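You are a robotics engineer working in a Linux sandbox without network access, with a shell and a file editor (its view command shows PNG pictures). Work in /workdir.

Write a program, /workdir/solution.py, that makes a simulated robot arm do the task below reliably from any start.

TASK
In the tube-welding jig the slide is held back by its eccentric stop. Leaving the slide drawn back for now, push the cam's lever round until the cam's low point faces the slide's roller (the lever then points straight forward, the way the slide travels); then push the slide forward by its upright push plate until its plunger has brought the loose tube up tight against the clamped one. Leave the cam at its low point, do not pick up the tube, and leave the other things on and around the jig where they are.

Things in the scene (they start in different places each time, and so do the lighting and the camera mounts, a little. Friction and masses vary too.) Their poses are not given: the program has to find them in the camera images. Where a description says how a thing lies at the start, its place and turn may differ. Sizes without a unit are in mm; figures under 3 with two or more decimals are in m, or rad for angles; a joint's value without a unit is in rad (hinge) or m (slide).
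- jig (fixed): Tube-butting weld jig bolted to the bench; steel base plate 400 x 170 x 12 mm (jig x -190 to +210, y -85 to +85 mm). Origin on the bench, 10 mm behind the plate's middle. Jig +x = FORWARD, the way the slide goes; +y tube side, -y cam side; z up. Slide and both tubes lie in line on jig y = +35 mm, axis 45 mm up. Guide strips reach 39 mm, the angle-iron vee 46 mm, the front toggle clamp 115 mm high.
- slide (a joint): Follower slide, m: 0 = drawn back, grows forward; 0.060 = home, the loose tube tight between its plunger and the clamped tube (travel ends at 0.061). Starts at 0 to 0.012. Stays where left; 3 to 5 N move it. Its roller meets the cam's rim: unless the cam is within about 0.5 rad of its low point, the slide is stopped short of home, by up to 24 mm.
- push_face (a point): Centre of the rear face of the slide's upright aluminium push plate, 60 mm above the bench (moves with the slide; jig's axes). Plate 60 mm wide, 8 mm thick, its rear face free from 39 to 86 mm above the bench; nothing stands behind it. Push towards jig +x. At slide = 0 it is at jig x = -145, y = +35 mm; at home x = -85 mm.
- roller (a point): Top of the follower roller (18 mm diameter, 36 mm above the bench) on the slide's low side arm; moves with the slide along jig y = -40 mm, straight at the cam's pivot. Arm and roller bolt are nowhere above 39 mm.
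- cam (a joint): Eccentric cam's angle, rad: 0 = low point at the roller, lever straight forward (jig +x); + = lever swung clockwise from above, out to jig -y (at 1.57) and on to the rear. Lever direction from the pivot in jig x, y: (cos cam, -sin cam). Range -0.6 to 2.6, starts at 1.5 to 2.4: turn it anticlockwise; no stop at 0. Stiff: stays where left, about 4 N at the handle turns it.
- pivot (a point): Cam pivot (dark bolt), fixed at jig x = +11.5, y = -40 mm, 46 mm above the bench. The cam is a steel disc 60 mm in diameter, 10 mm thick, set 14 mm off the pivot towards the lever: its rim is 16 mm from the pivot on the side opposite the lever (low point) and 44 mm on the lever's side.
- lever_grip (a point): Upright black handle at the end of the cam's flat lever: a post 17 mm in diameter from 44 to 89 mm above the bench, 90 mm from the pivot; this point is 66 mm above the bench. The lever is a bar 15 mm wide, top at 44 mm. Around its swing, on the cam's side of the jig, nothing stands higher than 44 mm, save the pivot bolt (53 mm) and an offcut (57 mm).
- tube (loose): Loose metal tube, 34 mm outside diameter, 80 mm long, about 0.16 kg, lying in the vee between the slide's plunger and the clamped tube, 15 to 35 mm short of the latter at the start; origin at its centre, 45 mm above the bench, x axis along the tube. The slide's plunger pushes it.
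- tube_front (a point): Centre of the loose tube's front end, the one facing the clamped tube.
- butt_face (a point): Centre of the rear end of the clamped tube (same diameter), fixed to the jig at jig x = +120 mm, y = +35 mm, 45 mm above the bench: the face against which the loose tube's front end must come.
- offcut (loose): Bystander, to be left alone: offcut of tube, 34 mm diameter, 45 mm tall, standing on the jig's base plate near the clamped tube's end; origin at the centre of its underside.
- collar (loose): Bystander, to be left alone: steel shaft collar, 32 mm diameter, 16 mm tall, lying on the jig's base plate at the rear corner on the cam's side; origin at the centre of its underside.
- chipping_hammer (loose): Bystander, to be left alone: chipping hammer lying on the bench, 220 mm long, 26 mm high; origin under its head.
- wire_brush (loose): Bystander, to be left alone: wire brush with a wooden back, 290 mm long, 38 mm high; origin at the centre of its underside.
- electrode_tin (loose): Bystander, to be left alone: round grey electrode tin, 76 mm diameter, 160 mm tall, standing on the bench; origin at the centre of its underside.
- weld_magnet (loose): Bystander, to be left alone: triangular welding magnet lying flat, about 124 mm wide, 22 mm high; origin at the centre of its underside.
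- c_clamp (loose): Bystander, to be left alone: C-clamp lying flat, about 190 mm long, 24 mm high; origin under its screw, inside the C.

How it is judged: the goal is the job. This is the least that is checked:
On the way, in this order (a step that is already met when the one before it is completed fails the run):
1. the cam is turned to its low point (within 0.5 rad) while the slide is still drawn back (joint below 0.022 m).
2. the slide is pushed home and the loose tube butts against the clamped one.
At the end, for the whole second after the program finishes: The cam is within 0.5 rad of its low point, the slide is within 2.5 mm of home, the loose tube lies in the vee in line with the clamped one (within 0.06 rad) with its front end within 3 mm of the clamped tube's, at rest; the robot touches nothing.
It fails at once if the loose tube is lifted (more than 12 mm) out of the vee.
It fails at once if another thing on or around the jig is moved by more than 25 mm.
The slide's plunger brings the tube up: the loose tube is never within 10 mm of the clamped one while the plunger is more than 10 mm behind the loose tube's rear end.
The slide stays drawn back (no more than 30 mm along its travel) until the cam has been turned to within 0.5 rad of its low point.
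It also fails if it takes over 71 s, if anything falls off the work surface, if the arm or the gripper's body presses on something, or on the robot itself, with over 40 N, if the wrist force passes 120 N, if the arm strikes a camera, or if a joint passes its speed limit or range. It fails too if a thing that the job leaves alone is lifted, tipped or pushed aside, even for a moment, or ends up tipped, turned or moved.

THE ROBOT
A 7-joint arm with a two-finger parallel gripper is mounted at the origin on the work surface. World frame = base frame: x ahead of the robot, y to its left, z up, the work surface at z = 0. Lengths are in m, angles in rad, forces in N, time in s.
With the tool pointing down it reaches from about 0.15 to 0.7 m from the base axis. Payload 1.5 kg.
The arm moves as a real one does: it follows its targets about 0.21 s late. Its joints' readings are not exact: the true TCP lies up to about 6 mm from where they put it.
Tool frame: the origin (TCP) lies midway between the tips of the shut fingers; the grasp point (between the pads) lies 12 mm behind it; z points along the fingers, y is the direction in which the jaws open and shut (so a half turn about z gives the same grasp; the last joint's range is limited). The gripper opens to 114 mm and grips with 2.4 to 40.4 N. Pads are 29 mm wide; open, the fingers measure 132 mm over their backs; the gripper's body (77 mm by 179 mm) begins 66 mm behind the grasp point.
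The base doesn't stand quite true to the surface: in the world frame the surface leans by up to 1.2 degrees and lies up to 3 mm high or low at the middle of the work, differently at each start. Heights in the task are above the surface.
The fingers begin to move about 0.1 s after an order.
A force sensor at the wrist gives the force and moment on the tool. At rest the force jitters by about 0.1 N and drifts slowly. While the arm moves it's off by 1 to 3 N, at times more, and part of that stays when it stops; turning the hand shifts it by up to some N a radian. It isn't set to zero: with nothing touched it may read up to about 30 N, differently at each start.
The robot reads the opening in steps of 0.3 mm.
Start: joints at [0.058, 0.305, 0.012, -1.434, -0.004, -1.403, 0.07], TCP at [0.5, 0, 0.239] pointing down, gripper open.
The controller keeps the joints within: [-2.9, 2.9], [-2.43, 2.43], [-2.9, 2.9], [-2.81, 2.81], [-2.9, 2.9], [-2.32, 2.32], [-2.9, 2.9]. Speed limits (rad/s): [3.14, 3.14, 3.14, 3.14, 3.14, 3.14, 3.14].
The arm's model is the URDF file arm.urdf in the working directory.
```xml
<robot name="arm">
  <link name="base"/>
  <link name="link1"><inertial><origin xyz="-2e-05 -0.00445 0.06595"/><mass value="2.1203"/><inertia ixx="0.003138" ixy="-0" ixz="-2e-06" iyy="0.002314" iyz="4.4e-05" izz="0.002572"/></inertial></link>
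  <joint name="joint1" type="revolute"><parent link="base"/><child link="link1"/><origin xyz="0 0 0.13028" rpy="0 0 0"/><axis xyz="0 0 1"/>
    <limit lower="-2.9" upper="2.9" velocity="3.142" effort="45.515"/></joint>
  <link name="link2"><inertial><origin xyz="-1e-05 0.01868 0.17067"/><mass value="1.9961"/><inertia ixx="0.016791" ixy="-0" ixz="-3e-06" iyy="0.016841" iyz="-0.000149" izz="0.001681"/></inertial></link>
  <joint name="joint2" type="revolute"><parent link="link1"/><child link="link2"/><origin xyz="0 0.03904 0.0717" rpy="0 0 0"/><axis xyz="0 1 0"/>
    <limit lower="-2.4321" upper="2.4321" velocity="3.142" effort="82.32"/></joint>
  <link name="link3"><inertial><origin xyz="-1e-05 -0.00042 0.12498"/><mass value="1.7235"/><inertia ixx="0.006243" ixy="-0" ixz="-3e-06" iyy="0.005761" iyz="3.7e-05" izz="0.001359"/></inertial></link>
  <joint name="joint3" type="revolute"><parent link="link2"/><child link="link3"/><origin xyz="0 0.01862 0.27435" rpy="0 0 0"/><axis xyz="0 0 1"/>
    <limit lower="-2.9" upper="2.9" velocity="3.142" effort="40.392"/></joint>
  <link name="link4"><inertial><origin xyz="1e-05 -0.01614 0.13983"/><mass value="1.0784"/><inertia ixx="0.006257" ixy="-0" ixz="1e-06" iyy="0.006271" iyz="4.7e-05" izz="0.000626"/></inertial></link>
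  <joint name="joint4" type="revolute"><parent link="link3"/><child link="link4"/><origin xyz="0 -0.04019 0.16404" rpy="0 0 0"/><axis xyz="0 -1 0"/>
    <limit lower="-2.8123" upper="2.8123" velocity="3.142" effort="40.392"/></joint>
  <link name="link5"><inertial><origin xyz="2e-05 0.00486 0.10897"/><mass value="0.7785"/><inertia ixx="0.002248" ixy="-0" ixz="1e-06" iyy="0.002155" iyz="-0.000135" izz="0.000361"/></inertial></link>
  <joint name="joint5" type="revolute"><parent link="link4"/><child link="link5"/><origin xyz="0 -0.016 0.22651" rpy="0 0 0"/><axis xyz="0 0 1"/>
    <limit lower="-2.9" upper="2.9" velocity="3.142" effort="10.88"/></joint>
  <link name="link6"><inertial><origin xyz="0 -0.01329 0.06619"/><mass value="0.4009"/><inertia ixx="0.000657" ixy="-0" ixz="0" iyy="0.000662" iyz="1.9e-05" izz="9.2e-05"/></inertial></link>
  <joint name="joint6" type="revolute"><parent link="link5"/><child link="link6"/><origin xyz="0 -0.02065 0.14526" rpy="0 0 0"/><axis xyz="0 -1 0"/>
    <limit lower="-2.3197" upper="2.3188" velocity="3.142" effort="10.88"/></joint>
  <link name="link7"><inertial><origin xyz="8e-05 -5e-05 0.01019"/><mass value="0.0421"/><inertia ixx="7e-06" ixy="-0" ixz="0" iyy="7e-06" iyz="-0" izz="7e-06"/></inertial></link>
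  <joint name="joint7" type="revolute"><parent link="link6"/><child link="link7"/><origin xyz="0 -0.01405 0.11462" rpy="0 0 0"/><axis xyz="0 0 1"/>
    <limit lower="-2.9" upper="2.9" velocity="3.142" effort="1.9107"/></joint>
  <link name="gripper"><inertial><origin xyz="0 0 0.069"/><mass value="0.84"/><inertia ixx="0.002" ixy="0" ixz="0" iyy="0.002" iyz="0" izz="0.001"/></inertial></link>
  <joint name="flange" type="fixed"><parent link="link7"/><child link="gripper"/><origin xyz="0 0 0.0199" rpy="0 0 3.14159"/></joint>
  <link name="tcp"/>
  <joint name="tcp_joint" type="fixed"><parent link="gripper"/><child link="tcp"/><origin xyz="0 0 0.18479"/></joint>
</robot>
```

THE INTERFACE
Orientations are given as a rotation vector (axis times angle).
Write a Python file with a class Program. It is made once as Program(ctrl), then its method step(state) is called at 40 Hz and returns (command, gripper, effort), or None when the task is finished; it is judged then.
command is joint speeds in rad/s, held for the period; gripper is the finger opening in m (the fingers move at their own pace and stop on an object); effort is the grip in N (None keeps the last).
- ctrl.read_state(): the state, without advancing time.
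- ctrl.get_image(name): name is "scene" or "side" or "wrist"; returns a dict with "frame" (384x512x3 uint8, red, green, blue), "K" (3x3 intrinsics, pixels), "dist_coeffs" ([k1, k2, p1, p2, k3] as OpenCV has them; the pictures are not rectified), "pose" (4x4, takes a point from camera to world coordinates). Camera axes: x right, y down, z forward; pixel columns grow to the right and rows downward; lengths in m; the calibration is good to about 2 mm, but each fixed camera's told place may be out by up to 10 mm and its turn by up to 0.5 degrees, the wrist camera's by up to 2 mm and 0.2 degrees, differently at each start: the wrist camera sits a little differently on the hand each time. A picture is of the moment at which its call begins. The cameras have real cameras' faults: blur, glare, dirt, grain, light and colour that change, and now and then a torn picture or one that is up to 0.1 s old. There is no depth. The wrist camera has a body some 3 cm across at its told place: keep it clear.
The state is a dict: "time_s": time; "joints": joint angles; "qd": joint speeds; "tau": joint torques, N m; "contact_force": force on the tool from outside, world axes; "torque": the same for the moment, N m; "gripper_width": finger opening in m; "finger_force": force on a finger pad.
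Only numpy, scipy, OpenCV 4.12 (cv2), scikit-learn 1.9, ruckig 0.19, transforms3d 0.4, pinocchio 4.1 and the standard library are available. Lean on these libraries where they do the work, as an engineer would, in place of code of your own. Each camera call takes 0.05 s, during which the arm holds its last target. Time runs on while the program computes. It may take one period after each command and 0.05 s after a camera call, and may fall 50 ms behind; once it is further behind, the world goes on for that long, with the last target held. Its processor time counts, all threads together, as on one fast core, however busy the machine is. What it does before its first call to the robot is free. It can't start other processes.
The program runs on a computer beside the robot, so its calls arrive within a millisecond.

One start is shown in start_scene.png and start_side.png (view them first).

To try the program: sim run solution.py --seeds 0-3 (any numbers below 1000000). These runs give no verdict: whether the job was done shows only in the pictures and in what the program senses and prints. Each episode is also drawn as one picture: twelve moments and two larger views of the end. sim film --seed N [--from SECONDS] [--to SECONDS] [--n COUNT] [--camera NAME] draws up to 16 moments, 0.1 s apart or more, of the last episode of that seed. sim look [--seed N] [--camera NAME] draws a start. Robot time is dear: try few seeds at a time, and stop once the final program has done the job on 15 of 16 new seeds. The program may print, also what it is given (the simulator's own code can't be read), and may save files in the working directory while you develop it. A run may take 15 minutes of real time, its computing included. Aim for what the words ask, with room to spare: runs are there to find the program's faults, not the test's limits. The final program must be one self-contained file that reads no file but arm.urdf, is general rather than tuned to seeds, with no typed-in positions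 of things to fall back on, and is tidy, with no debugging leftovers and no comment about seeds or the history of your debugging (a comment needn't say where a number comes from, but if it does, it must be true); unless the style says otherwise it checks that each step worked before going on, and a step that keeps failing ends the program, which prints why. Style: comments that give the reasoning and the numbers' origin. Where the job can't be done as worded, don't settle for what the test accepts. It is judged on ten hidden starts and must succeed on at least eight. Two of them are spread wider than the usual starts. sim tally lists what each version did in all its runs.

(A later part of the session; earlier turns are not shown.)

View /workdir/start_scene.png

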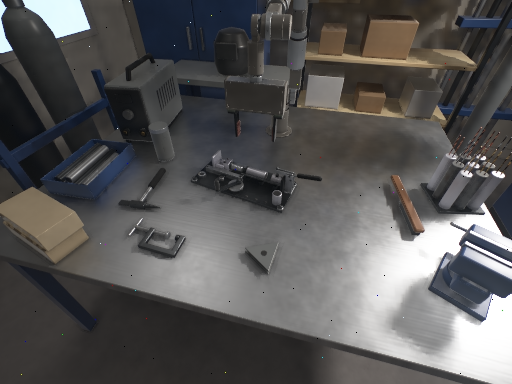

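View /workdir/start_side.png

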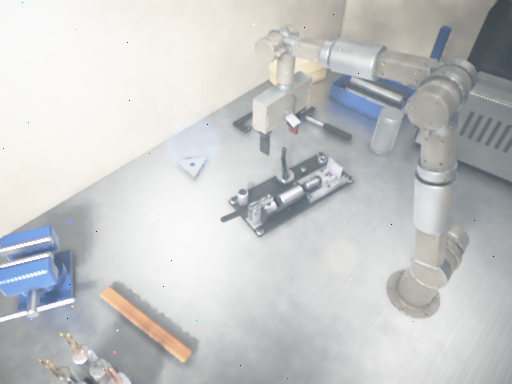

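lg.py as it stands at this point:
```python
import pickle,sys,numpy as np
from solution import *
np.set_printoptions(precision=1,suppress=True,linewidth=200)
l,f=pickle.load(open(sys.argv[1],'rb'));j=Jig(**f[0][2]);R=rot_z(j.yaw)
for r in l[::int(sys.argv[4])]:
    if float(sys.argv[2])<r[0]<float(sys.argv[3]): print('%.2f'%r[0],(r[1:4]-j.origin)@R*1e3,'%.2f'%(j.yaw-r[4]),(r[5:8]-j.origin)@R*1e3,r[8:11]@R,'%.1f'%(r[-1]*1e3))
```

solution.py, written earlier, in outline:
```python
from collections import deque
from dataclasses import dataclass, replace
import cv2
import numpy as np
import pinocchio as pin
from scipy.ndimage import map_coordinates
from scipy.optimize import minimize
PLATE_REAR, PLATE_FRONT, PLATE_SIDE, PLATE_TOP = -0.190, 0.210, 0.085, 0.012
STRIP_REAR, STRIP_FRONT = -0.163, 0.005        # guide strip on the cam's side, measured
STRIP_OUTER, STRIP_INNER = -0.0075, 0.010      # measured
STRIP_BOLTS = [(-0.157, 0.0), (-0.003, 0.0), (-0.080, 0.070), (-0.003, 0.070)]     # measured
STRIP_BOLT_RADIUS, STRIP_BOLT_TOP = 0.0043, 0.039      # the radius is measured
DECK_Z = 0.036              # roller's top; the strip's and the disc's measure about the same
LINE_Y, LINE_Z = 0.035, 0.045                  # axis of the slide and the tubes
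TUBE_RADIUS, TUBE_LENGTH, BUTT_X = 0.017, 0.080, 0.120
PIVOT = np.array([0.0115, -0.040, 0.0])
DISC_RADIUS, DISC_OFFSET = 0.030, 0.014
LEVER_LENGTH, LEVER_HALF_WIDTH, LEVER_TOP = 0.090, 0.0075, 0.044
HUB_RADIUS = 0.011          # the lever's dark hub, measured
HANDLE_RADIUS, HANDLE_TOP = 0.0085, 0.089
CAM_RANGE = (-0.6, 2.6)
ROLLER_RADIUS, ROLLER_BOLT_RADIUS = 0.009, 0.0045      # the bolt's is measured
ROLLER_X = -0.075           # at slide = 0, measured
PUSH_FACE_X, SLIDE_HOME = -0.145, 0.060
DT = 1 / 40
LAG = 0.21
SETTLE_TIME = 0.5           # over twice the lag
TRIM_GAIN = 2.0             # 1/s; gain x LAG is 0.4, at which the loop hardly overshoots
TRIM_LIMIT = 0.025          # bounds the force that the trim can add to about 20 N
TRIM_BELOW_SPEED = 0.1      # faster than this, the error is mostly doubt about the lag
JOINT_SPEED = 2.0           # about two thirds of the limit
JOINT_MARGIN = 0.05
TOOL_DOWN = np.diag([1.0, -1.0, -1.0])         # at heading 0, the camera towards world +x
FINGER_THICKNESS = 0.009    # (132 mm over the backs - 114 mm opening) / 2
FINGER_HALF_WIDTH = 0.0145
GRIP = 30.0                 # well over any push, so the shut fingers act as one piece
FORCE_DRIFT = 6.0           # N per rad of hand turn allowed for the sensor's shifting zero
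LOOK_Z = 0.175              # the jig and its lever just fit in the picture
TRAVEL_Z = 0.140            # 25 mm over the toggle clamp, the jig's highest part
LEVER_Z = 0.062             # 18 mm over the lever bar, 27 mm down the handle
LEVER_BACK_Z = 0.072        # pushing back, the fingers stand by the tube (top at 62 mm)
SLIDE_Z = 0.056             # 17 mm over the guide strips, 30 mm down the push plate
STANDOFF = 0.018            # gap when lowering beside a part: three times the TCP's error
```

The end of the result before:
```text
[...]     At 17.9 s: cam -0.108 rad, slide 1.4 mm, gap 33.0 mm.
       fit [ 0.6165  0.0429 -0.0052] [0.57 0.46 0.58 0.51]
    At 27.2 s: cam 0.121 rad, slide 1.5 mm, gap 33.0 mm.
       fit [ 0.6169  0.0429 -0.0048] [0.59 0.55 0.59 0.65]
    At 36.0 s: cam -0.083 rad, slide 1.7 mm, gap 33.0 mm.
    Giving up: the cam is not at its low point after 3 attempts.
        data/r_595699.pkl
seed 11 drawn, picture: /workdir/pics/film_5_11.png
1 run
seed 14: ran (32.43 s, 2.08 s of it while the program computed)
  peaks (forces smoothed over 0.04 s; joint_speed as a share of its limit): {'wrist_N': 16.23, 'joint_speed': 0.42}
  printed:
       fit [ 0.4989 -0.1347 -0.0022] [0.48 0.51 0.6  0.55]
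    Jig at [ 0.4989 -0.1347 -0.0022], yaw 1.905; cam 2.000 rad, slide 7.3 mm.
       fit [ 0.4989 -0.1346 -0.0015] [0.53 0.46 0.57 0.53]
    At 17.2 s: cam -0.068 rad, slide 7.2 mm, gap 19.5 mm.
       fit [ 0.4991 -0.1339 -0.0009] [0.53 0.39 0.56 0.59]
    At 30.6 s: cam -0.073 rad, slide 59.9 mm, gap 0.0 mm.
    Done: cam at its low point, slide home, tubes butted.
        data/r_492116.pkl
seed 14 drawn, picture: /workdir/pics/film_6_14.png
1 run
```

```bash
cd /workdir; for f in 396197 595699 492116; do python lg.py data/r_$f.pkl 12.3 16 6; echo; done; python lg.py data/r_396197.pkl 21.5 25.5 6;echo;  python lg.py data/r_595699.pkl 21.5 25.5 6;echo; python lg.py data/r_492116.pkl 21 28.5 6; sim film --seed 11 --from 9 --to 15 --n 6 --camera wrist
```

```text
12.36 [  77.4 -103.8   62. ] 0.58 [  69.1 -117.8   61.7] [  2.8  -0.4 -10.4] 0.5
12.51 [ 82.6 -97.9  62. ] 0.49 [  76.  -111.8   61.8] [  3.   -0.1 -10.5] 0.5
12.66 [ 87. -92.  62.] 0.41 [  82.1 -105.3   61.9] [  2.4  -1.  -10.3] 0.5
12.81 [ 90.7 -86.2  62. ] 0.34 [ 87.2 -99.1  61.9] [  2.4  -0.5 -10.5] 0.5
12.96 [ 93.7 -80.7  62. ] 0.27 [ 91.5 -93.   62. ] [  2.   -1.1 -10.3] 0.5
13.11 [ 96.  -75.5  62. ] 0.21 [ 95.2 -86.5  62.1] [  3.   -1.1 -11.2] 0.5
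13.26 [ 97.9 -70.7  62. ] 0.15 [ 98.2 -80.3  62.2] [  3.2  -1.1 -11.4] 0.5
13.41 [ 99.2 -66.6  62. ] 0.10 [100.4 -74.7  62.3] [  3.7  -1.4 -11.6] 0.5
13.56 [100.2 -63.1  62. ] 0.06 [102.2 -69.2  62.3] [  3.6  -1.6 -11.3] 0.5
13.71 [100.9 -60.4  62. ] 0.03 [104.  -60.4  62.2] [  1.1  -0.9 -11.4] 0.5
13.86 [101.3 -58.6  62. ] 0.01 [104.8 -56.   62.3] [  0.8  -0.7 -11.7] 0.5
14.01 [101.5 -57.6  62. ] 0.00 [105.  -54.6  62.3] [  1.4  -0.8 -11.5] 0.5
14.16 [101.5 -57.5  62. ] 0.00 [105.2 -54.   62.3] [  1.4  -1.  -11.6] 0.5
14.31 [101.5 -57.5  62. ] 0.00 [105.4 -53.9  62.2] [  1.2  -0.9 -11.4] 0.5
14.46 [101.5 -57.5  62. ] 0.00 [105.4 -53.8  62.2] [  1.1  -0.9 -10.6] 0.5
14.61 [101.5 -57.7  62. ] 0.00 [105.7 -53.8  62. ] [  1.1  -1.  -10.4] 0.5
14.76 [101.5 -63.5  62. ] 0.00 [105.7 -53.7  62.1] [  1.6  -0.8 -11.7] 0.5
14.91 [101.5 -72.1  62. ] 0.00 [109.5 -53.5  63.2] [  2.1   2.6 -12.7] 0.5
15.06 [101.5 -75.5  62. ] 0.00 [113.2 -60.7  63. ] [  4.6   3.2 -12.4] 0.5
15.21 [101.5 -75.5  62. ] 0.00 [105.7 -70.8  62.1] [  3.9   2.9 -12.6] 0.5
15.36 [101.5 -75.5  62.5] 0.00 [ 99.5 -76.3  61.6] [  3.8   2.6 -13. ] 0.5
15.51 [101.5 -75.5  82.2] 0.00 [ 96.5 -78.5  62.1] [  3.9   2.9 -13. ] 0.5
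15.66 [101.5 -75.5 114.7] 0.00 [ 95.9 -77.5  69.2] [  3.8   2.1 -14.4] 0.5
15.81 [101.5 -75.5 138. ] 0.00 [ 97.2 -78.2  95.1] [  4.    2.8 -12.5] 0.5
15.96 [100.3 -73.9 140.4] 0.02 [ 97.3 -79.1 121.2] [  4.5   2.7 -12.4] 0.5

12.32 [  77.5 -103.6   62. ] 0.58 [  68.5 -115.8   61.2] [-2.9  4.7 -1.4] 0.5
12.47 [ 82.7 -97.8  62. ] 0.49 [  75.  -110.    61.2] [-2.8  4.7 -1.5] 0.5
12.62 [ 87.1 -91.9  62. ] 0.41 [  80.7 -103.6   61.1] [-2.5  4.1 -2.2] 0.5
12.78 [ 90.7 -86.1  62. ] 0.34 [ 85.7 -97.   61.1] [-1.9  3.6 -3.1] 0.5
12.93 [ 93.7 -80.6  62. ] 0.27 [ 89.7 -90.5  61.1] [-1.8  3.4 -3.3] 0.5
13.07 [ 96.1 -75.4  62. ] 0.20 [ 92.8 -84.3  61. ] [-1.9  3.2 -3.6] 0.5
13.22 [ 97.9 -70.7  62. ] 0.15 [ 95.3 -78.8  60.9] [-1.8  3.1 -4.2] 0.5
13.38 [ 99.3 -66.6  62. ] 0.10 [ 98.8 -75.1  61.1] [-0.2  1.5 -5.1] 0.5
13.53 [100.2 -63.1  62. ] 0.06 [100.5 -70.1  61. ] [-1.2  2.1 -5. ] 0.5
13.68 [100.9 -60.4  62. ] 0.03 [101.7 -65.5  61. ] [-0.4  1.9 -6.3] 0.5
13.82 [101.3 -58.6  62. ] 0.01 [103.  -61.7  61.3] [ 0.3  2.1 -6.3] 0.5
13.97 [101.5 -57.6  62. ] 0.00 [105.9 -57.   62.8] [ 0.2  1.4 -6. ] 0.5
14.12 [101.5 -57.5  62. ] 0.00 [108.5 -53.7  64. ] [ 0.1  1.8 -5.8] 0.5
14.28 [101.5 -57.5  62. ] 0.00 [109.7 -52.1  64.5] [ 0.   1.5 -5.4] 0.5
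14.43 [101.5 -57.5  62. ] 0.00 [109.9 -51.8  64.6] [ 0.2  2.1 -4.8] 0.5
14.57 [101.5 -57.6  62. ] 0.00 [109.9 -51.8  64.5] [ 1.   2.8 -2.8] 0.5
14.72 [101.5 -63.   62. ] 0.00 [110.6 -51.8  64.1] [ 2.4  4.  -2.7] 0.5
14.88 [101.5 -71.2  62. ] 0.00 [108.5 -51.9  63.4] [ 3.   6.2 -3.9] 0.5
15.03 [101.5 -75.5  62. ] 0.00 [106.3 -61.9  62.8] [ 3.   5.7 -4.3] 0.5
15.18 [101.5 -75.5  62. ] 0.00 [100.1 -72.6  61.7] [ 2.9  5.8 -4.4] 0.5
15.32 [101.5 -75.5  62. ] 0.00 [ 94.2 -78.7  61.2] [ 2.4  5.4 -4.4] 0.5
15.47 [101.5 -75.5  77.5] 0.00 [ 95.4 -79.9  61.3] [ 2.6  5.8 -4.7] 0.5
15.62 [101.5 -75.5 109.3] 0.00 [ 97.1 -78.1  66. ] [ 3.3  5.1 -5.2] 0.5
15.78 [101.5 -75.5 135.7] 0.00 [ 99.  -77.5  88.7] [ 2.4  5.3 -4.4] 0.5
15.93 [100.8 -74.6 140.2] 0.01 [ 99.8 -78.2 116.4] [ 2.5  5.4 -3.8] 0.5

12.40 [ 96.1 -75.3  62. ] 0.20 [ 95.1 -85.1  61.2] [-0.6 -9.6 -5.6] 0.5
12.55 [ 98.  -70.4  62. ] 0.15 [ 98.2 -79.5  61.5] [ -1.  -10.4  -5.7] 0.5
12.70 [ 99.4 -66.2  62. ] 0.10 [100.7 -74.3  61.7] [ -0.6 -10.4  -4.6] 0.5
12.85 [100.3 -62.6  62. ] 0.06 [102.6 -69.7  61.9] [ -0.2 -10.7  -4.8] 0.5
13.00 [101. -60.  62.] 0.03 [103.9 -65.7  62. ] [  0.4 -10.7  -5.4] 0.5
13.15 [101.4 -58.2  62. ] 0.01 [105.3 -60.   62.5] [  1.3 -10.7  -5.5] 0.5
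13.30 [101.5 -57.5  62. ] 0.00 [106.  -56.8  63.3] [  0.7 -10.4  -5.4] 0.5
13.45 [101.5 -57.5  62. ] 0.00 [106.4 -55.5  63.6] [  2.9 -10.2  -4.6] 0.5
13.60 [101.5 -57.5  62. ] 0.00 [106.3 -55.3  63.5] [  5.3 -10.6  -2.9] 0.5
13.75 [101.5 -57.5  62. ] 0.00 [104.9 -54.8  63.6] [  4.9 -10.3  -1.8] 0.5
13.90 [101.5 -58.7  62. ] 0.00 [102.5 -54.8  64.2] [ 4.4 -9.6 -2.5] 0.5
14.05 [101.5 -65.8  62. ] 0.00 [ 98.2 -54.8  63.5] [ 2.6 -7.3 -2.2] 0.5
14.20 [101.5 -73.4  62. ] 0.00 [ 93.  -57.7  61.9] [ 0.5 -5.9 -2.6] 0.5
14.35 [101.5 -75.5  62. ] 0.00 [ 94.9 -68.1  61.2] [ 1.8 -7.  -2.3] 0.5
14.50 [101.5 -75.5  62. ] 0.00 [ 98.7 -73.9  61. ] [ 2.3 -6.4 -2.3] 0.5
14.65 [101.5 -75.5  64. ] 0.00 [101.8 -76.4  61.2] [ 1.7 -6.4 -2.1] 0.5
14.80 [101.5 -75.5  87.3] 0.00 [103.5 -77.   62. ] [ 1.9 -6.4 -2.7] 0.5
14.95 [101.5 -75.5 119.8] 0.00 [104.  -76.1  73.9] [ 2.1 -6.  -2.3] 0.5
15.10 [101.5 -75.5 139.5] 0.00 [103.6 -77.2 101.1] [ 1.3 -7.  -2. ] 0.5
15.25 [ 99.6 -73.  140.6] 0.03 [103.3 -77.9 125.1] [ 2.  -6.6 -1.4] 0.5
15.40 [ 93.  -64.3 142.8] 0.13 [103.6 -76.1 136. ] [ 2.  -6.5 -2.3] 0.5
15.55 [ 82.7 -50.7 146.3] 0.28 [100.3 -72.7 143.7] [ 1.4 -7.  -1.8] 0.5
15.70 [ 69.7 -33.7 150.6] 0.48 [ 90.7 -61.7 148.6] [ 2.4 -6.4 -2.2] 0.5
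15.85 [ 55.2 -14.6 155.4] 0.69 [ 78.7 -46.5 152.9] [ 1.9 -7.  -2.7] 0.5

21.53 [92.9  2.3 83.5] -0.29 [ 93.4   2.9 101.5] [  2.7   3.5 -12.5] 0.5
21.68 [92.9  2.3 75.2] -0.29 [92.8  2.8 89.4] [  3.    2.9 -12.8] 0.5
21.83 [92.9  2.3 72. ] -0.29 [92.4  2.6 79.7] [  3.    2.5 -12.6] 0.5
21.98 [92.9  2.3 72. ] -0.29 [92.3  2.4 74. ] [  2.6   3.2 -12.7] 0.5
22.13 [92.9  2.3 72. ] -0.29 [92.4  2.1 72. ] [  2.6   2.9 -12.7] 0.5
22.28 [93.5  1.  72. ] -0.27 [92.5  2.  71.4] [  2.7   2.9 -12.7] 0.5
22.43 [95.  -2.2 72. ] -0.23 [92.4  2.2 70.4] [  3.    2.9 -12.5] 0.5
22.58 [97. -7. 72.] -0.18 [92.6  1.8 70. ] [  2.6   3.3 -12.6] 0.5
22.73 [ 99.  -12.6  72. ] -0.11 [95.9 -4.1 71.1] [  3.    3.4 -12.1] 0.5
22.88 [100.6 -18.5  72. ] -0.04 [ 98.6 -10.2  71.6] [  3.8   2.9 -12.7] 0.5
23.03 [101.8 -23.9  72. ] 0.02 [100.3 -15.8  71.8] [  3.6   3.4 -12.6] 0.5
23.18 [102.4 -28.1  72. ] 0.06 [100.2 -17.8  71.8] [  4.    6.9 -11.1] 0.5
23.33 [102.7 -30.2  72. ] 0.09 [101.1 -21.4  71.8] [  3.8   7.1 -10.3] 0.5
23.48 [102.7 -30.4  72. ] 0.09 [102.  -27.3  71.8] [  3.2   6.7 -11.4] 0.5
23.63 [102.7 -30.4  72. ] 0.09 [102.2 -30.9  71.8] [  2.6   6.5 -12.6] 0.5
23.78 [102.7 -30.4  72. ] 0.09 [102.3 -32.4  71.9] [  2.2   6.5 -13.3] 0.5
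23.93 [102.7 -29.8  72. ] 0.09 [102.4 -32.5  71.9] [  1.9   6.7 -14.4] 0.5
24.08 [103.3 -22.9  72. ] 0.09 [102.3 -32.9  71.9] [  1.5   6.8 -14.1] 0.5
24.23 [104.  -14.7  72. ] 0.09 [102.7 -33.7  72. ] [  3.3   2.9 -13.4] 0.5
24.38 [104.2 -12.5  72. ] 0.09 [106.5 -23.5  73.5] [  4.2   3.  -12.9] 0.5
24.53 [104.2 -12.5  72. ] 0.09 [107.4 -14.9  73.4] [  4.    2.5 -12.4] 0.5
24.68 [104.2 -12.5  74.1] 0.09 [105.7 -11.5  72.9] [  4.6   3.  -12.6] 0.5
24.83 [104.2 -12.5  98. ] 0.09 [105.  -10.3  73.7] [  4.6   2.8 -13.2] 0.5
24.98 [104.2 -12.5 128.4] 0.09 [101.8  -6.4  86.1] [  3.5   3.7 -13.5] 0.5
25.13 [104.2 -12.4 140. ] 0.09 [103.5  -9.5 112.3] [  4.2   2.9 -12.6] 0.5
25.28 [100.2  -9.6 141.3] 0.14 [103.4  -9.8 131.5] [  4.3   2.6 -12. ] 0.5
25.43 [ 91.2  -3.4 144.2] 0.27 [100.8  -8.4 139. ] [  4.9   3.1 -13.2] 0.5

21.63 [91.9  4.  77.5] -0.31 [91.9  4.5 93.2] [ 3.5  5.4 -4.5] 0.5
21.78 [91.9  4.  72.4] -0.31 [91.5  4.3 82.5] [ 3.4  5.9 -4.8] 0.5
21.93 [91.9  4.  72. ] -0.31 [91.3  4.1 75.3] [ 3.5  5.4 -4.4] 0.5
22.08 [91.9  4.  72. ] -0.31 [91.4  3.9 72.5] [ 3.4  5.4 -4.2] 0.5
22.23 [92.2  3.5 72. ] -0.30 [91.4  3.7 71.6] [ 3.4  5.2 -4.3] 0.5
22.38 [93.5  0.9 72. ] -0.27 [91.4  3.8 70.8] [ 3.4  5.3 -4.3] 0.5
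22.53 [95.5 -3.3 72. ] -0.22 [91.2  4.1 69.6] [ 3.1  5.5 -4.8] 0.5
22.68 [97.6 -8.6 72. ] -0.16 [94.  -0.6 70.9] [ 2.8  5.7 -4.4] 0.5
22.83 [ 99.6 -14.6  72. ] -0.09 [97.2 -6.1 71.6] [ 3.2  5.  -4.3] 0.5
22.98 [101.1 -20.6  72. ] -0.02 [ 99.6 -11.5  71.8] [ 3.6  5.5 -3.9] 0.5
23.13 [102.1 -26.   72. ] 0.04 [ 99.9 -14.5  71.8] [ 2.8  7.2 -3.6] 0.5
23.28 [102.6 -30.1  72. ] 0.08 [101.4 -17.4  71.7] [ 0.7  9.3 -2.9] 0.5
23.43 [102.9 -32.2  72. ] 0.11 [102.5 -23.2  71.7] [ 1.2  9.3 -2.6] 0.5
23.58 [102.9 -32.3  72. ] 0.11 [103.2 -29.6  71.7] [ 1.3  9.7 -4.1] 0.5
23.73 [102.9 -32.3  72. ] 0.11 [103.3 -33.8  71.8] [ 1.7  9.6 -5.2] 0.5
23.88 [102.9 -32.3  72. ] 0.11 [103.3 -35.1  71.8] [ 1.2  9.8 -5.8] 0.5
24.03 [102.9 -31.7  72. ] 0.11 [103.3 -35.8  71.9] [ 1.5  9.6 -6.2] 0.5
24.18 [103.7 -24.9  72. ] 0.11 [103.3 -36.3  71.9] [ 1.4  9.5 -6.2] 0.5
24.33 [104.6 -16.7  72. ] 0.11 [103.3 -36.   72.2] [ 2.4  5.6 -4.7] 0.5
24.48 [104.8 -14.5  72. ] 0.11 [100.1 -26.6  73.3] [ 3.   5.7 -4.2] 0.5
24.63 [104.8 -14.5  72. ] 0.11 [104.  -17.4  73.5] [ 2.7  6.  -4.6] 0.5
24.78 [104.8 -14.5  74.1] 0.11 [106.9 -12.7  73.1] [ 2.7  5.5 -4.2] 0.5
24.93 [104.8 -14.5  98. ] 0.11 [107.7 -11.7  73.7] [ 2.2  5.2 -4.8] 0.5
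25.08 [104.8 -14.5 128.4] 0.11 [103.2  -9.   85.8] [ 2.3  6.4 -5.8] 0.5
25.23 [104.7 -14.4 140. ] 0.11 [104.3 -12.2 112.6] [ 2.7  5.6 -3.6] 0.5
25.38 [100.6 -11.4 141.4] 0.17 [103.8 -12.9 132. ] [ 1.9  5.8 -4.2] 0.5

21.09 [-170.3   35.    56. ] 3.14 [-169.6   34.8   59.6] [ 2.5 -6.1 -2.3] 0.5
21.24 [-170.3   35.    56. ] 3.14 [-169.8   34.7   56.5] [ 2.5 -5.7 -2.1] 0.5
21.39 [-170.1   35.    56. ] 3.14 [-169.9   34.6   55.5] [ 2.4 -6.  -2.1] 0.5
21.54 [-168.8   35.    56. ] 3.14 [-170.    34.7   55.3] [ 2.2 -5.9 -2.1] 0.5
21.69 [-166.3   35.    56. ] 3.14 [-169.4   35.3   54.5] [ 2.3 -6.  -2. ] 0.5
21.84 [-162.9   35.    56. ] 3.14 [-167.4   35.9   52.9] [ 2.2 -6.1 -2.1] 0.5
21.99 [-158.7   35.    56. ] 3.14 [-164.5   35.9   53. ] [ 2.2 -6.2 -2.5] 0.5
22.14 [-153.9   35.    56. ] 3.14 [-161.1   35.2   55.4] [ 2.1 -5.8 -2.4] 0.5
22.29 [-148.7   35.    56. ] 3.14 [-156.8   34.7   57.1] [ 2.2 -5.6 -2.2] 0.5
22.44 [-143.2   35.    56. ] 3.14 [-151.8   34.6   57.6] [ 2.4 -5.8 -2.3] 0.5
22.59 [-137.6   35.    56. ] 3.14 [-150.    34.6   57.8] [-1.9 -7.8 -4.5] 0.5
22.74 [-132.2   35.    56. ] 3.14 [-142.5   34.5   57.7] [-1.  -7.7 -2.8] 0.5
22.89 [-127.   35.   56.] 3.14 [-135.6   34.5   57.6] [-0.8 -7.5 -1.2] 0.5
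23.04 [-122.3   35.    56. ] 3.14 [-129.6   34.5   57.4] [-1.1 -7.6  0.3] 0.5
23.19 [-118.2   35.    56. ] 3.14 [-123.8   35.1   56.3] [-0.5 -7.2  0.2] 0.5
23.34 [-115.   35.   56.] 3.14 [-119.    35.5   55.4] [-0.8 -6.7  0.3] 0.5
23.49 [-112.7   35.    56. ] 3.14 [-116.    35.5   55.3] [-1.  -6.6  0.6] 0.5
23.64 [-111.6   35.    56. ] 3.14 [-113.1   35.5   55.3] [-0.9 -6.7  0.3] 0.5
23.79 [-111.   35.   56.] 3.14 [-111.4   35.5   55.2] [-0.7 -6.3  0.1] 0.5
23.94 [-110.2   35.    56. ] 3.14 [-110.7   35.5   55.3] [-1.  -5.8 -0.4] 0.5
24.09 [-109.5   35.    56. ] 3.14 [-110.    35.6   55.3] [-0.8 -5.7 -1.4] 0.5
24.24 [-108.7   35.    56. ] 3.14 [-109.5   35.5   55.3] [-0.9 -5.6 -2.5] 0.5
24.39 [-108.   35.   56.] 3.14 [-108.9   35.5   55.3] [-0.7 -5.3 -3.7] 0.5
24.54 [-107.2   35.    56. ] 3.14 [-108.2   35.5   55.4] [-0.7 -5.4 -5. ] 0.5
24.69 [-106.5   35.    56. ] 3.14 [-107.9   35.3   56.1] [-0.9 -4.9 -4.9] 0.5
24.84 [-105.7   35.    56. ] 3.14 [-107.1   35.1   56.5] [-0.7 -4.5 -4.7] 0.5
24.99 [-105.   35.   56.] 3.14 [-106.4   34.8   56.7] [-0.7 -4.2 -4. ] 0.5
25.14 [-104.2   35.    56. ] 3.14 [-105.6   34.6   56.9] [-0.9 -3.4 -3.3] 0.5
25.29 [-103.5   35.    56. ] 3.14 [-104.9   34.3   56.9] [-0.8 -3.2 -2.6] 0.5
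25.44 [-102.7   35.    56. ] 3.14 [-104.    33.8   56.8] [-0.9 -3.4 -1.7] 0.5
25.59 [-102.   35.   56.] 3.14 [-103.    33.4   56.6] [-0.9 -3.6 -1.1] 0.5
25.74 [-101.2   35.    56. ] 3.14 [-102.    33.2   56.4] [-0.8 -4.  -0.1] 0.5
25.89 [-100.5   35.    56. ] 3.14 [-101.1   33.1   56.2] [-0.8 -4.9  0.1] 0.5
26.04 [-99.7  35.   56. ] 3.14 [-100.2   33.1   56. ] [-0.7 -6.   0.4] 0.5
26.19 [-99.  35.  56.] 3.14 [-99.   33.2  55.7] [-0.9 -6.4  0.9] 0.5
26.34 [-98.2  35.   56. ] 3.14 [-98.5  33.1  55.6] [-1.9 -7.5  0.4] 0.5
26.49 [-97.5  35.   56. ] 3.14 [-98.6  33.2  55.6] [-3.1 -8.2 -0.7] 0.5
26.64 [-96.8  35.   56. ] 3.14 [-98.6  33.2  55.7] [-3.9 -9.1 -1.4] 0.5
26.79 [-96.  35.  56.] 3.14 [-98.6  33.2  55.7] [-4.9 -9.8 -2.6] 0.5
26.94 [-95.2  35.   56. ] 3.14 [-98.6  33.1  55.7] [ -6.1 -10.5  -3.9] 0.5
27.09 [-94.5  35.   56. ] 3.14 [-98.6  33.2  55.8] [ -7.8 -11.6  -5.1] 0.5
27.24 [-98.8  33.1  55.9] 3.14 [-98.7  33.1  55.9] [ -9.6 -12.9  -6.6] 0.5
27.39 [-104.7   33.1   55.9] 3.14 [-98.7  33.1  55.9] [-10.8 -14.   -7.9] 0.5
27.54 [-113.3   33.1   55.9] 3.14 [-98.7  33.2  56.1] [ -9.5 -12.6  -9.4] 0.5
27.69 [-116.7   33.1   55.9] 3.14 [-98.6  36.1  57.3] [-0.9 -8.  -1.9] 0.5
27.84 [-116.7   33.1   55.9] 3.14 [-99.8  38.9  55.3] [ 2.9 -5.3 -2.5] 0.5
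27.99 [-116.7   33.1   56.3] 3.14 [-109.7   37.4   55. ] [ 2.  -6.5 -2.8] 0.5
28.14 [-116.7   33.1   74.5] 3.14 [-116.1   37.7   55.8] [ 2.2 -5.8 -2.7] 0.5
28.29 [-116.7   33.1  106.1] 3.14 [-118.3   37.2   63.5] [ 2.2 -6.  -3.6] 0.5
28.44 [-116.7   33.1  133.3] 3.14 [-119.6   36.3   87.1] [ 2.  -5.6 -2.9] 0.5
picture: /workdir/pics/part_0_11.png
```

View /workdir/pics/part_0_11.png

```bash
cd /workdir; cat > lg2.py <<'E'
import pickle,sys,numpy as np
from solution import *
np.set_printoptions(precision=1,suppress=True,linewidth=200)
a=Arm()
for n,t0,t1 in (('396453',13.2,15.4),('396197',13.2,15.4),('595699',13.2,15.4)):
  l,f=pickle.load(open(f'data/r_{n}.pkl','rb'));j=Jig(**f[0][2]);R=rot_z(j.yaw)
  for r in l[::6]:
    if t0<r[0]<t1: print('%.2f'%r[0],(r[5:8]-j.origin)@R*1e3,pin.log3(a.tcp(r[11:18]).rotation@(rot_z(j.yaw)@TOOL_DOWN).T)@R*1e3,r[11:18]*1e3,r[8:11]@R)
  print()
E
python lg2.py
```

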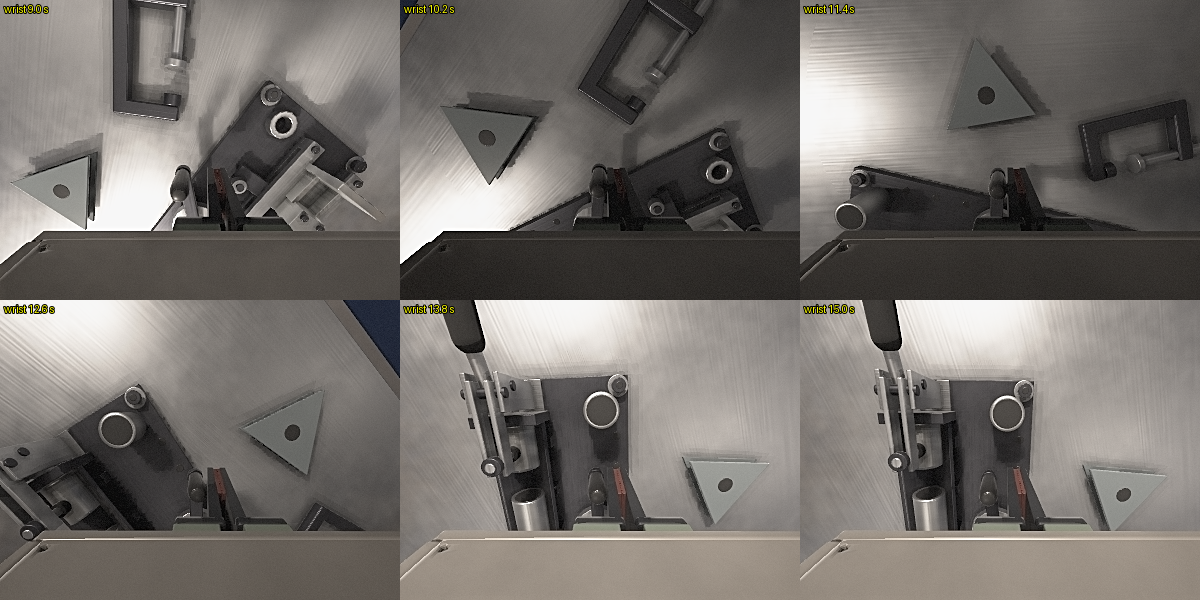

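```text
13.24 [ 92.3 -87.   64.8] [ -22.6   -1.6 -193.2] [  225.1   731.6     8.  -1233.4   -18.8 -1157.5  -842.2] [  7.5  -3.  -10. ]
13.39 [ 95.  -81.5  64.8] [ -21.7   -0.1 -137. ] [  233.2   724.3     7.9 -1246.9   -19.1 -1152.6  -890. ] [ 6.8 -2.8 -9.4]
13.54 [ 97.  -76.9  64.8] [-21.    0.7 -90.2] [  239.6   717.8     7.9 -1258.9   -19.1 -1148.   -930.4] [ 6.8 -1.9 -9.4]
13.69 [ 98.2 -73.6  64.9] [-20.8   0.5 -54.3] [  243.6   712.5     7.9 -1268.5   -18.5 -1143.5  -962.4] [ 6.8 -2.  -9.2]
13.84 [ 99.1 -71.1  64.9] [-20.6   0.3 -27.9] [  246.4   708.6     8.3 -1275.4   -18.4 -1140.4  -985.7] [ 6.2 -1.7 -9.1]
13.99 [ 99.6 -69.6  64.9] [-20.3   0.4 -12.4] [  248.1   706.3     8.4 -1279.7   -18.2 -1138.6  -999.4] [ 6.4 -1.4 -8.7]
14.14 [ 99.8 -69.1  64.9] [-20.4   0.3  -6.4] [  248.8   705.4     8.5 -1281.3   -18.2 -1137.9 -1004.7] [ 6.6 -1.6 -9.3]
14.29 [ 99.8 -68.9  64.8] [-20.2   0.4  -4.8] [  248.9   705.3     8.5 -1281.8   -18.2 -1137.7 -1006.2] [ 6.6 -1.5 -9.1]
14.44 [ 99.8 -68.9  64.9] [-20.3   0.4  -4.3] [  248.9   705.2     8.5 -1281.8   -18.2 -1137.6 -1006.7] [ 6.5 -1.6 -9. ]
14.59 [ 99.7 -68.9  64.8] [-20.2   0.5  -5. ] [  248.9   705.3     8.4 -1281.9   -18.2 -1137.6 -1005.9] [ 6.5 -1.6 -9.1]
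14.74 [ 99.6 -68.7  64.9] [-18.9   0.5 -23.5] [  248.5   705.4     8.6 -1281.2   -17.7 -1139.4  -987.9] [  6.2  -1.6 -11.3]
14.89 [ 99.3 -68.3  64.9] [-12.9   0.4 -57.9] [  245.8   707.8    10.2 -1276.2   -15.4 -1147.1  -956. ] [  6.8  -1.1 -13.2]
15.04 [ 97.  -68.1  64.7] [ -5.6   4.5 -86.2] [  242.3   710.9    11.  -1270.8   -15.3 -1157.8  -930.8] [  5.8   0.9 -13. ]
15.19 [ 94.1 -67.5  68.8] [  3.   11.2 -98.6] [  239.4   710.6    10.9 -1259.6   -15.9 -1180.2  -921.4] [  5.3   0.5 -15.4]
15.34 [ 91.7 -67.9  91.5] [   7.3   13.2 -105.6] [  235.4   692.5    11.  -1226.9   -14.6 -1235.7  -919.4] [  4.1   3.1 -13.5]

13.26 [ 98.2 -80.3  62.2] [ -21.3   17.  -243.7] [  249.7   736.8     1.7 -1233.1   -30.1 -1165.8  -767.7] [  3.2  -1.1 -11.4]
13.41 [100.4 -74.7  62.3] [ -21.6   16.2 -184.3] [  256.9   727.      1.8 -1251.1   -29.5 -1156.2  -819.8] [  3.7  -1.4 -11.6]
13.56 [102.2 -69.2  62.3] [ -20.6   14.8 -133.6] [  262.8   717.7     2.2 -1267.9   -27.9 -1148.2  -864.7] [  3.6  -1.6 -11.3]
13.71 [104.  -60.4  62.2] [-12.6  14.7 -90.9] [  269.    707.      4.4 -1287.1   -24.3 -1145.8  -900.8] [  1.1  -0.9 -11.4]
13.86 [104.8 -56.   62.3] [-10.8  14.3 -54.2] [  272.6   699.9     5.4 -1299.7   -23.5 -1141.3  -933.3] [  0.8  -0.7 -11.7]
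14.01 [105.  -54.6  62.3] [-10.7  13.1 -27.9] [  273.3   697.      5.9 -1304.9   -22.7 -1138.2  -958.8] [  1.4  -0.8 -11.5]
14.16 [105.2 -54.   62.3] [-10.3  12.4 -11. ] [  273.4   695.9     6.3 -1306.7   -22.1 -1137.3  -975.6] [  1.4  -1.  -11.6]
14.31 [105.4 -53.9  62.2] [-10.   12.2  -2.2] [  273.3   695.9     6.7 -1306.7   -22.  -1137.3  -984.3] [  1.2  -0.9 -11.4]
14.46 [105.4 -53.8  62.2] [-9.  10.5 -0.2] [  271.9   695.8     7.6 -1306.7   -20.4 -1137.4  -987.6] [  1.1  -0.9 -10.6]
14.61 [105.7 -53.8  62. ] [-7.4  7.6 -0.7] [  269.5   695.8     9.4 -1306.6   -18.2 -1137.2  -989. ] [  1.1  -1.  -10.4]
14.76 [105.7 -53.7  62.1] [-5.1  5.4 -0.8] [  267.    695.9    11.2 -1305.7   -15.9 -1138.7  -991. ] [  1.6  -0.8 -11.7]
14.91 [109.5 -53.5  63.2] [ 3.2 -2.7  2.4] [  262.5   699.7    18.4 -1293.7    -8.6 -1149.6  -996.4] [  2.1   2.6 -12.7]
15.06 [113.2 -60.7  63. ] [ 0.9 -6.5  4.1] [  259.8   714.6    19.3 -1266.6    -7.3 -1157.8 -1000.8] [  4.6   3.2 -12.4]
15.21 [105.7 -70.8  62.1] [-1.8 -1.2  2. ] [  246.1   727.4    16.4 -1246.3   -11.8 -1165.8 -1013. ] [  3.9   2.9 -12.6]
15.36 [ 99.5 -76.3  61.6] [-3.2  2.1 -1.9] [  236.6   732.8    13.8 -1238.4   -13.8 -1168.9 -1019.9] [  3.8   2.6 -13. ]

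13.22 [ 95.3 -78.8  60.9] [ -95.2  -21.6 -236.7] [  216.    891.2     0.8  -967.2   -41.7 -1193.9  -812.9] [-1.8  3.1 -4.2]
13.38 [ 98.8 -75.1  61.1] [ -93.9  -20.4 -177.8] [  221.6   887.      1.1  -974.5   -40.  -1191.6  -866.5] [-0.2  1.5 -5.1]
13.53 [100.5 -70.1  61. ] [ -87.7  -14.8 -126.5] [  227.    883.1     1.   -981.5   -39.3 -1195.8  -912.8] [-1.2  2.1 -5. ]
13.68 [101.7 -65.5  61. ] [-82.1 -10.9 -83.1] [  231.    879.      1.1  -989.3   -38.1 -1198.4  -952.6] [-0.4  1.9 -6.3]
13.82 [103.  -61.7  61.3] [-77.2  -9.8 -50.2] [  234.1   874.6     1.1  -996.2   -35.3 -1200.   -983.4] [ 0.3  2.1 -6.3]
13.97 [105.9 -57.   62.8] [-71.5 -12.4 -25. ] [  237.2   868.6     3.6 -1002.6   -31.1 -1202.9 -1005.2] [ 0.2  1.4 -6. ]
14.12 [108.5 -53.7  64. ] [-67.6 -16.   -8.5] [  238.8   863.8     6.7 -1007.2   -27.8 -1204.4 -1019.3] [ 0.1  1.8 -5.8]
14.28 [109.7 -52.1  64.5] [-65.3 -18.6  -0.7] [  238.9   861.4     8.8 -1009.7   -25.7 -1204.9 -1026.4] [ 0.   1.5 -5.4]
14.43 [109.9 -51.8  64.6] [-64.4 -19.8   3.5] [  238.2   861.      9.5 -1010.1   -24.5 -1205.  -1031.2] [ 0.2  2.1 -4.8]
14.57 [109.9 -51.8  64.5] [-62.1 -24.    3.7] [  234.9   860.8    11.8 -1009.9   -21.2 -1205.3 -1034.3] [ 1.   2.8 -2.8]
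14.72 [110.6 -51.8  64.1] [-59.7 -29.9   5.6] [  230.5   860.8    17.  -1010.    -18.5 -1204.4 -1038.2] [ 2.4  4.  -2.7]
14.88 [108.5 -51.9  63.4] [-54.  -33.2   4.2] [  225.    861.7    17.3 -1009.3   -12.2 -1207.4 -1044.3] [ 3.   6.2 -3.9]
15.03 [106.3 -61.9  62.8] [-70.4 -36.2   6.9] [  218.1   870.     16.4  -996.4   -16.9 -1196.2 -1053.1] [ 3.   5.7 -4.3]
15.18 [100.1 -72.6  61.7] [-82.6 -37.4   1.8] [  206.2   879.6    14.1  -982.2   -19.5 -1189.4 -1060.6] [ 2.9  5.8 -4.4]
15.32 [ 94.2 -78.7  61.2] [-88.1 -35.5  -5. ] [  197.8   884.9    11.6  -974.5   -21.4 -1187.9 -1063.1] [ 2.4  5.4 -4.4]
```

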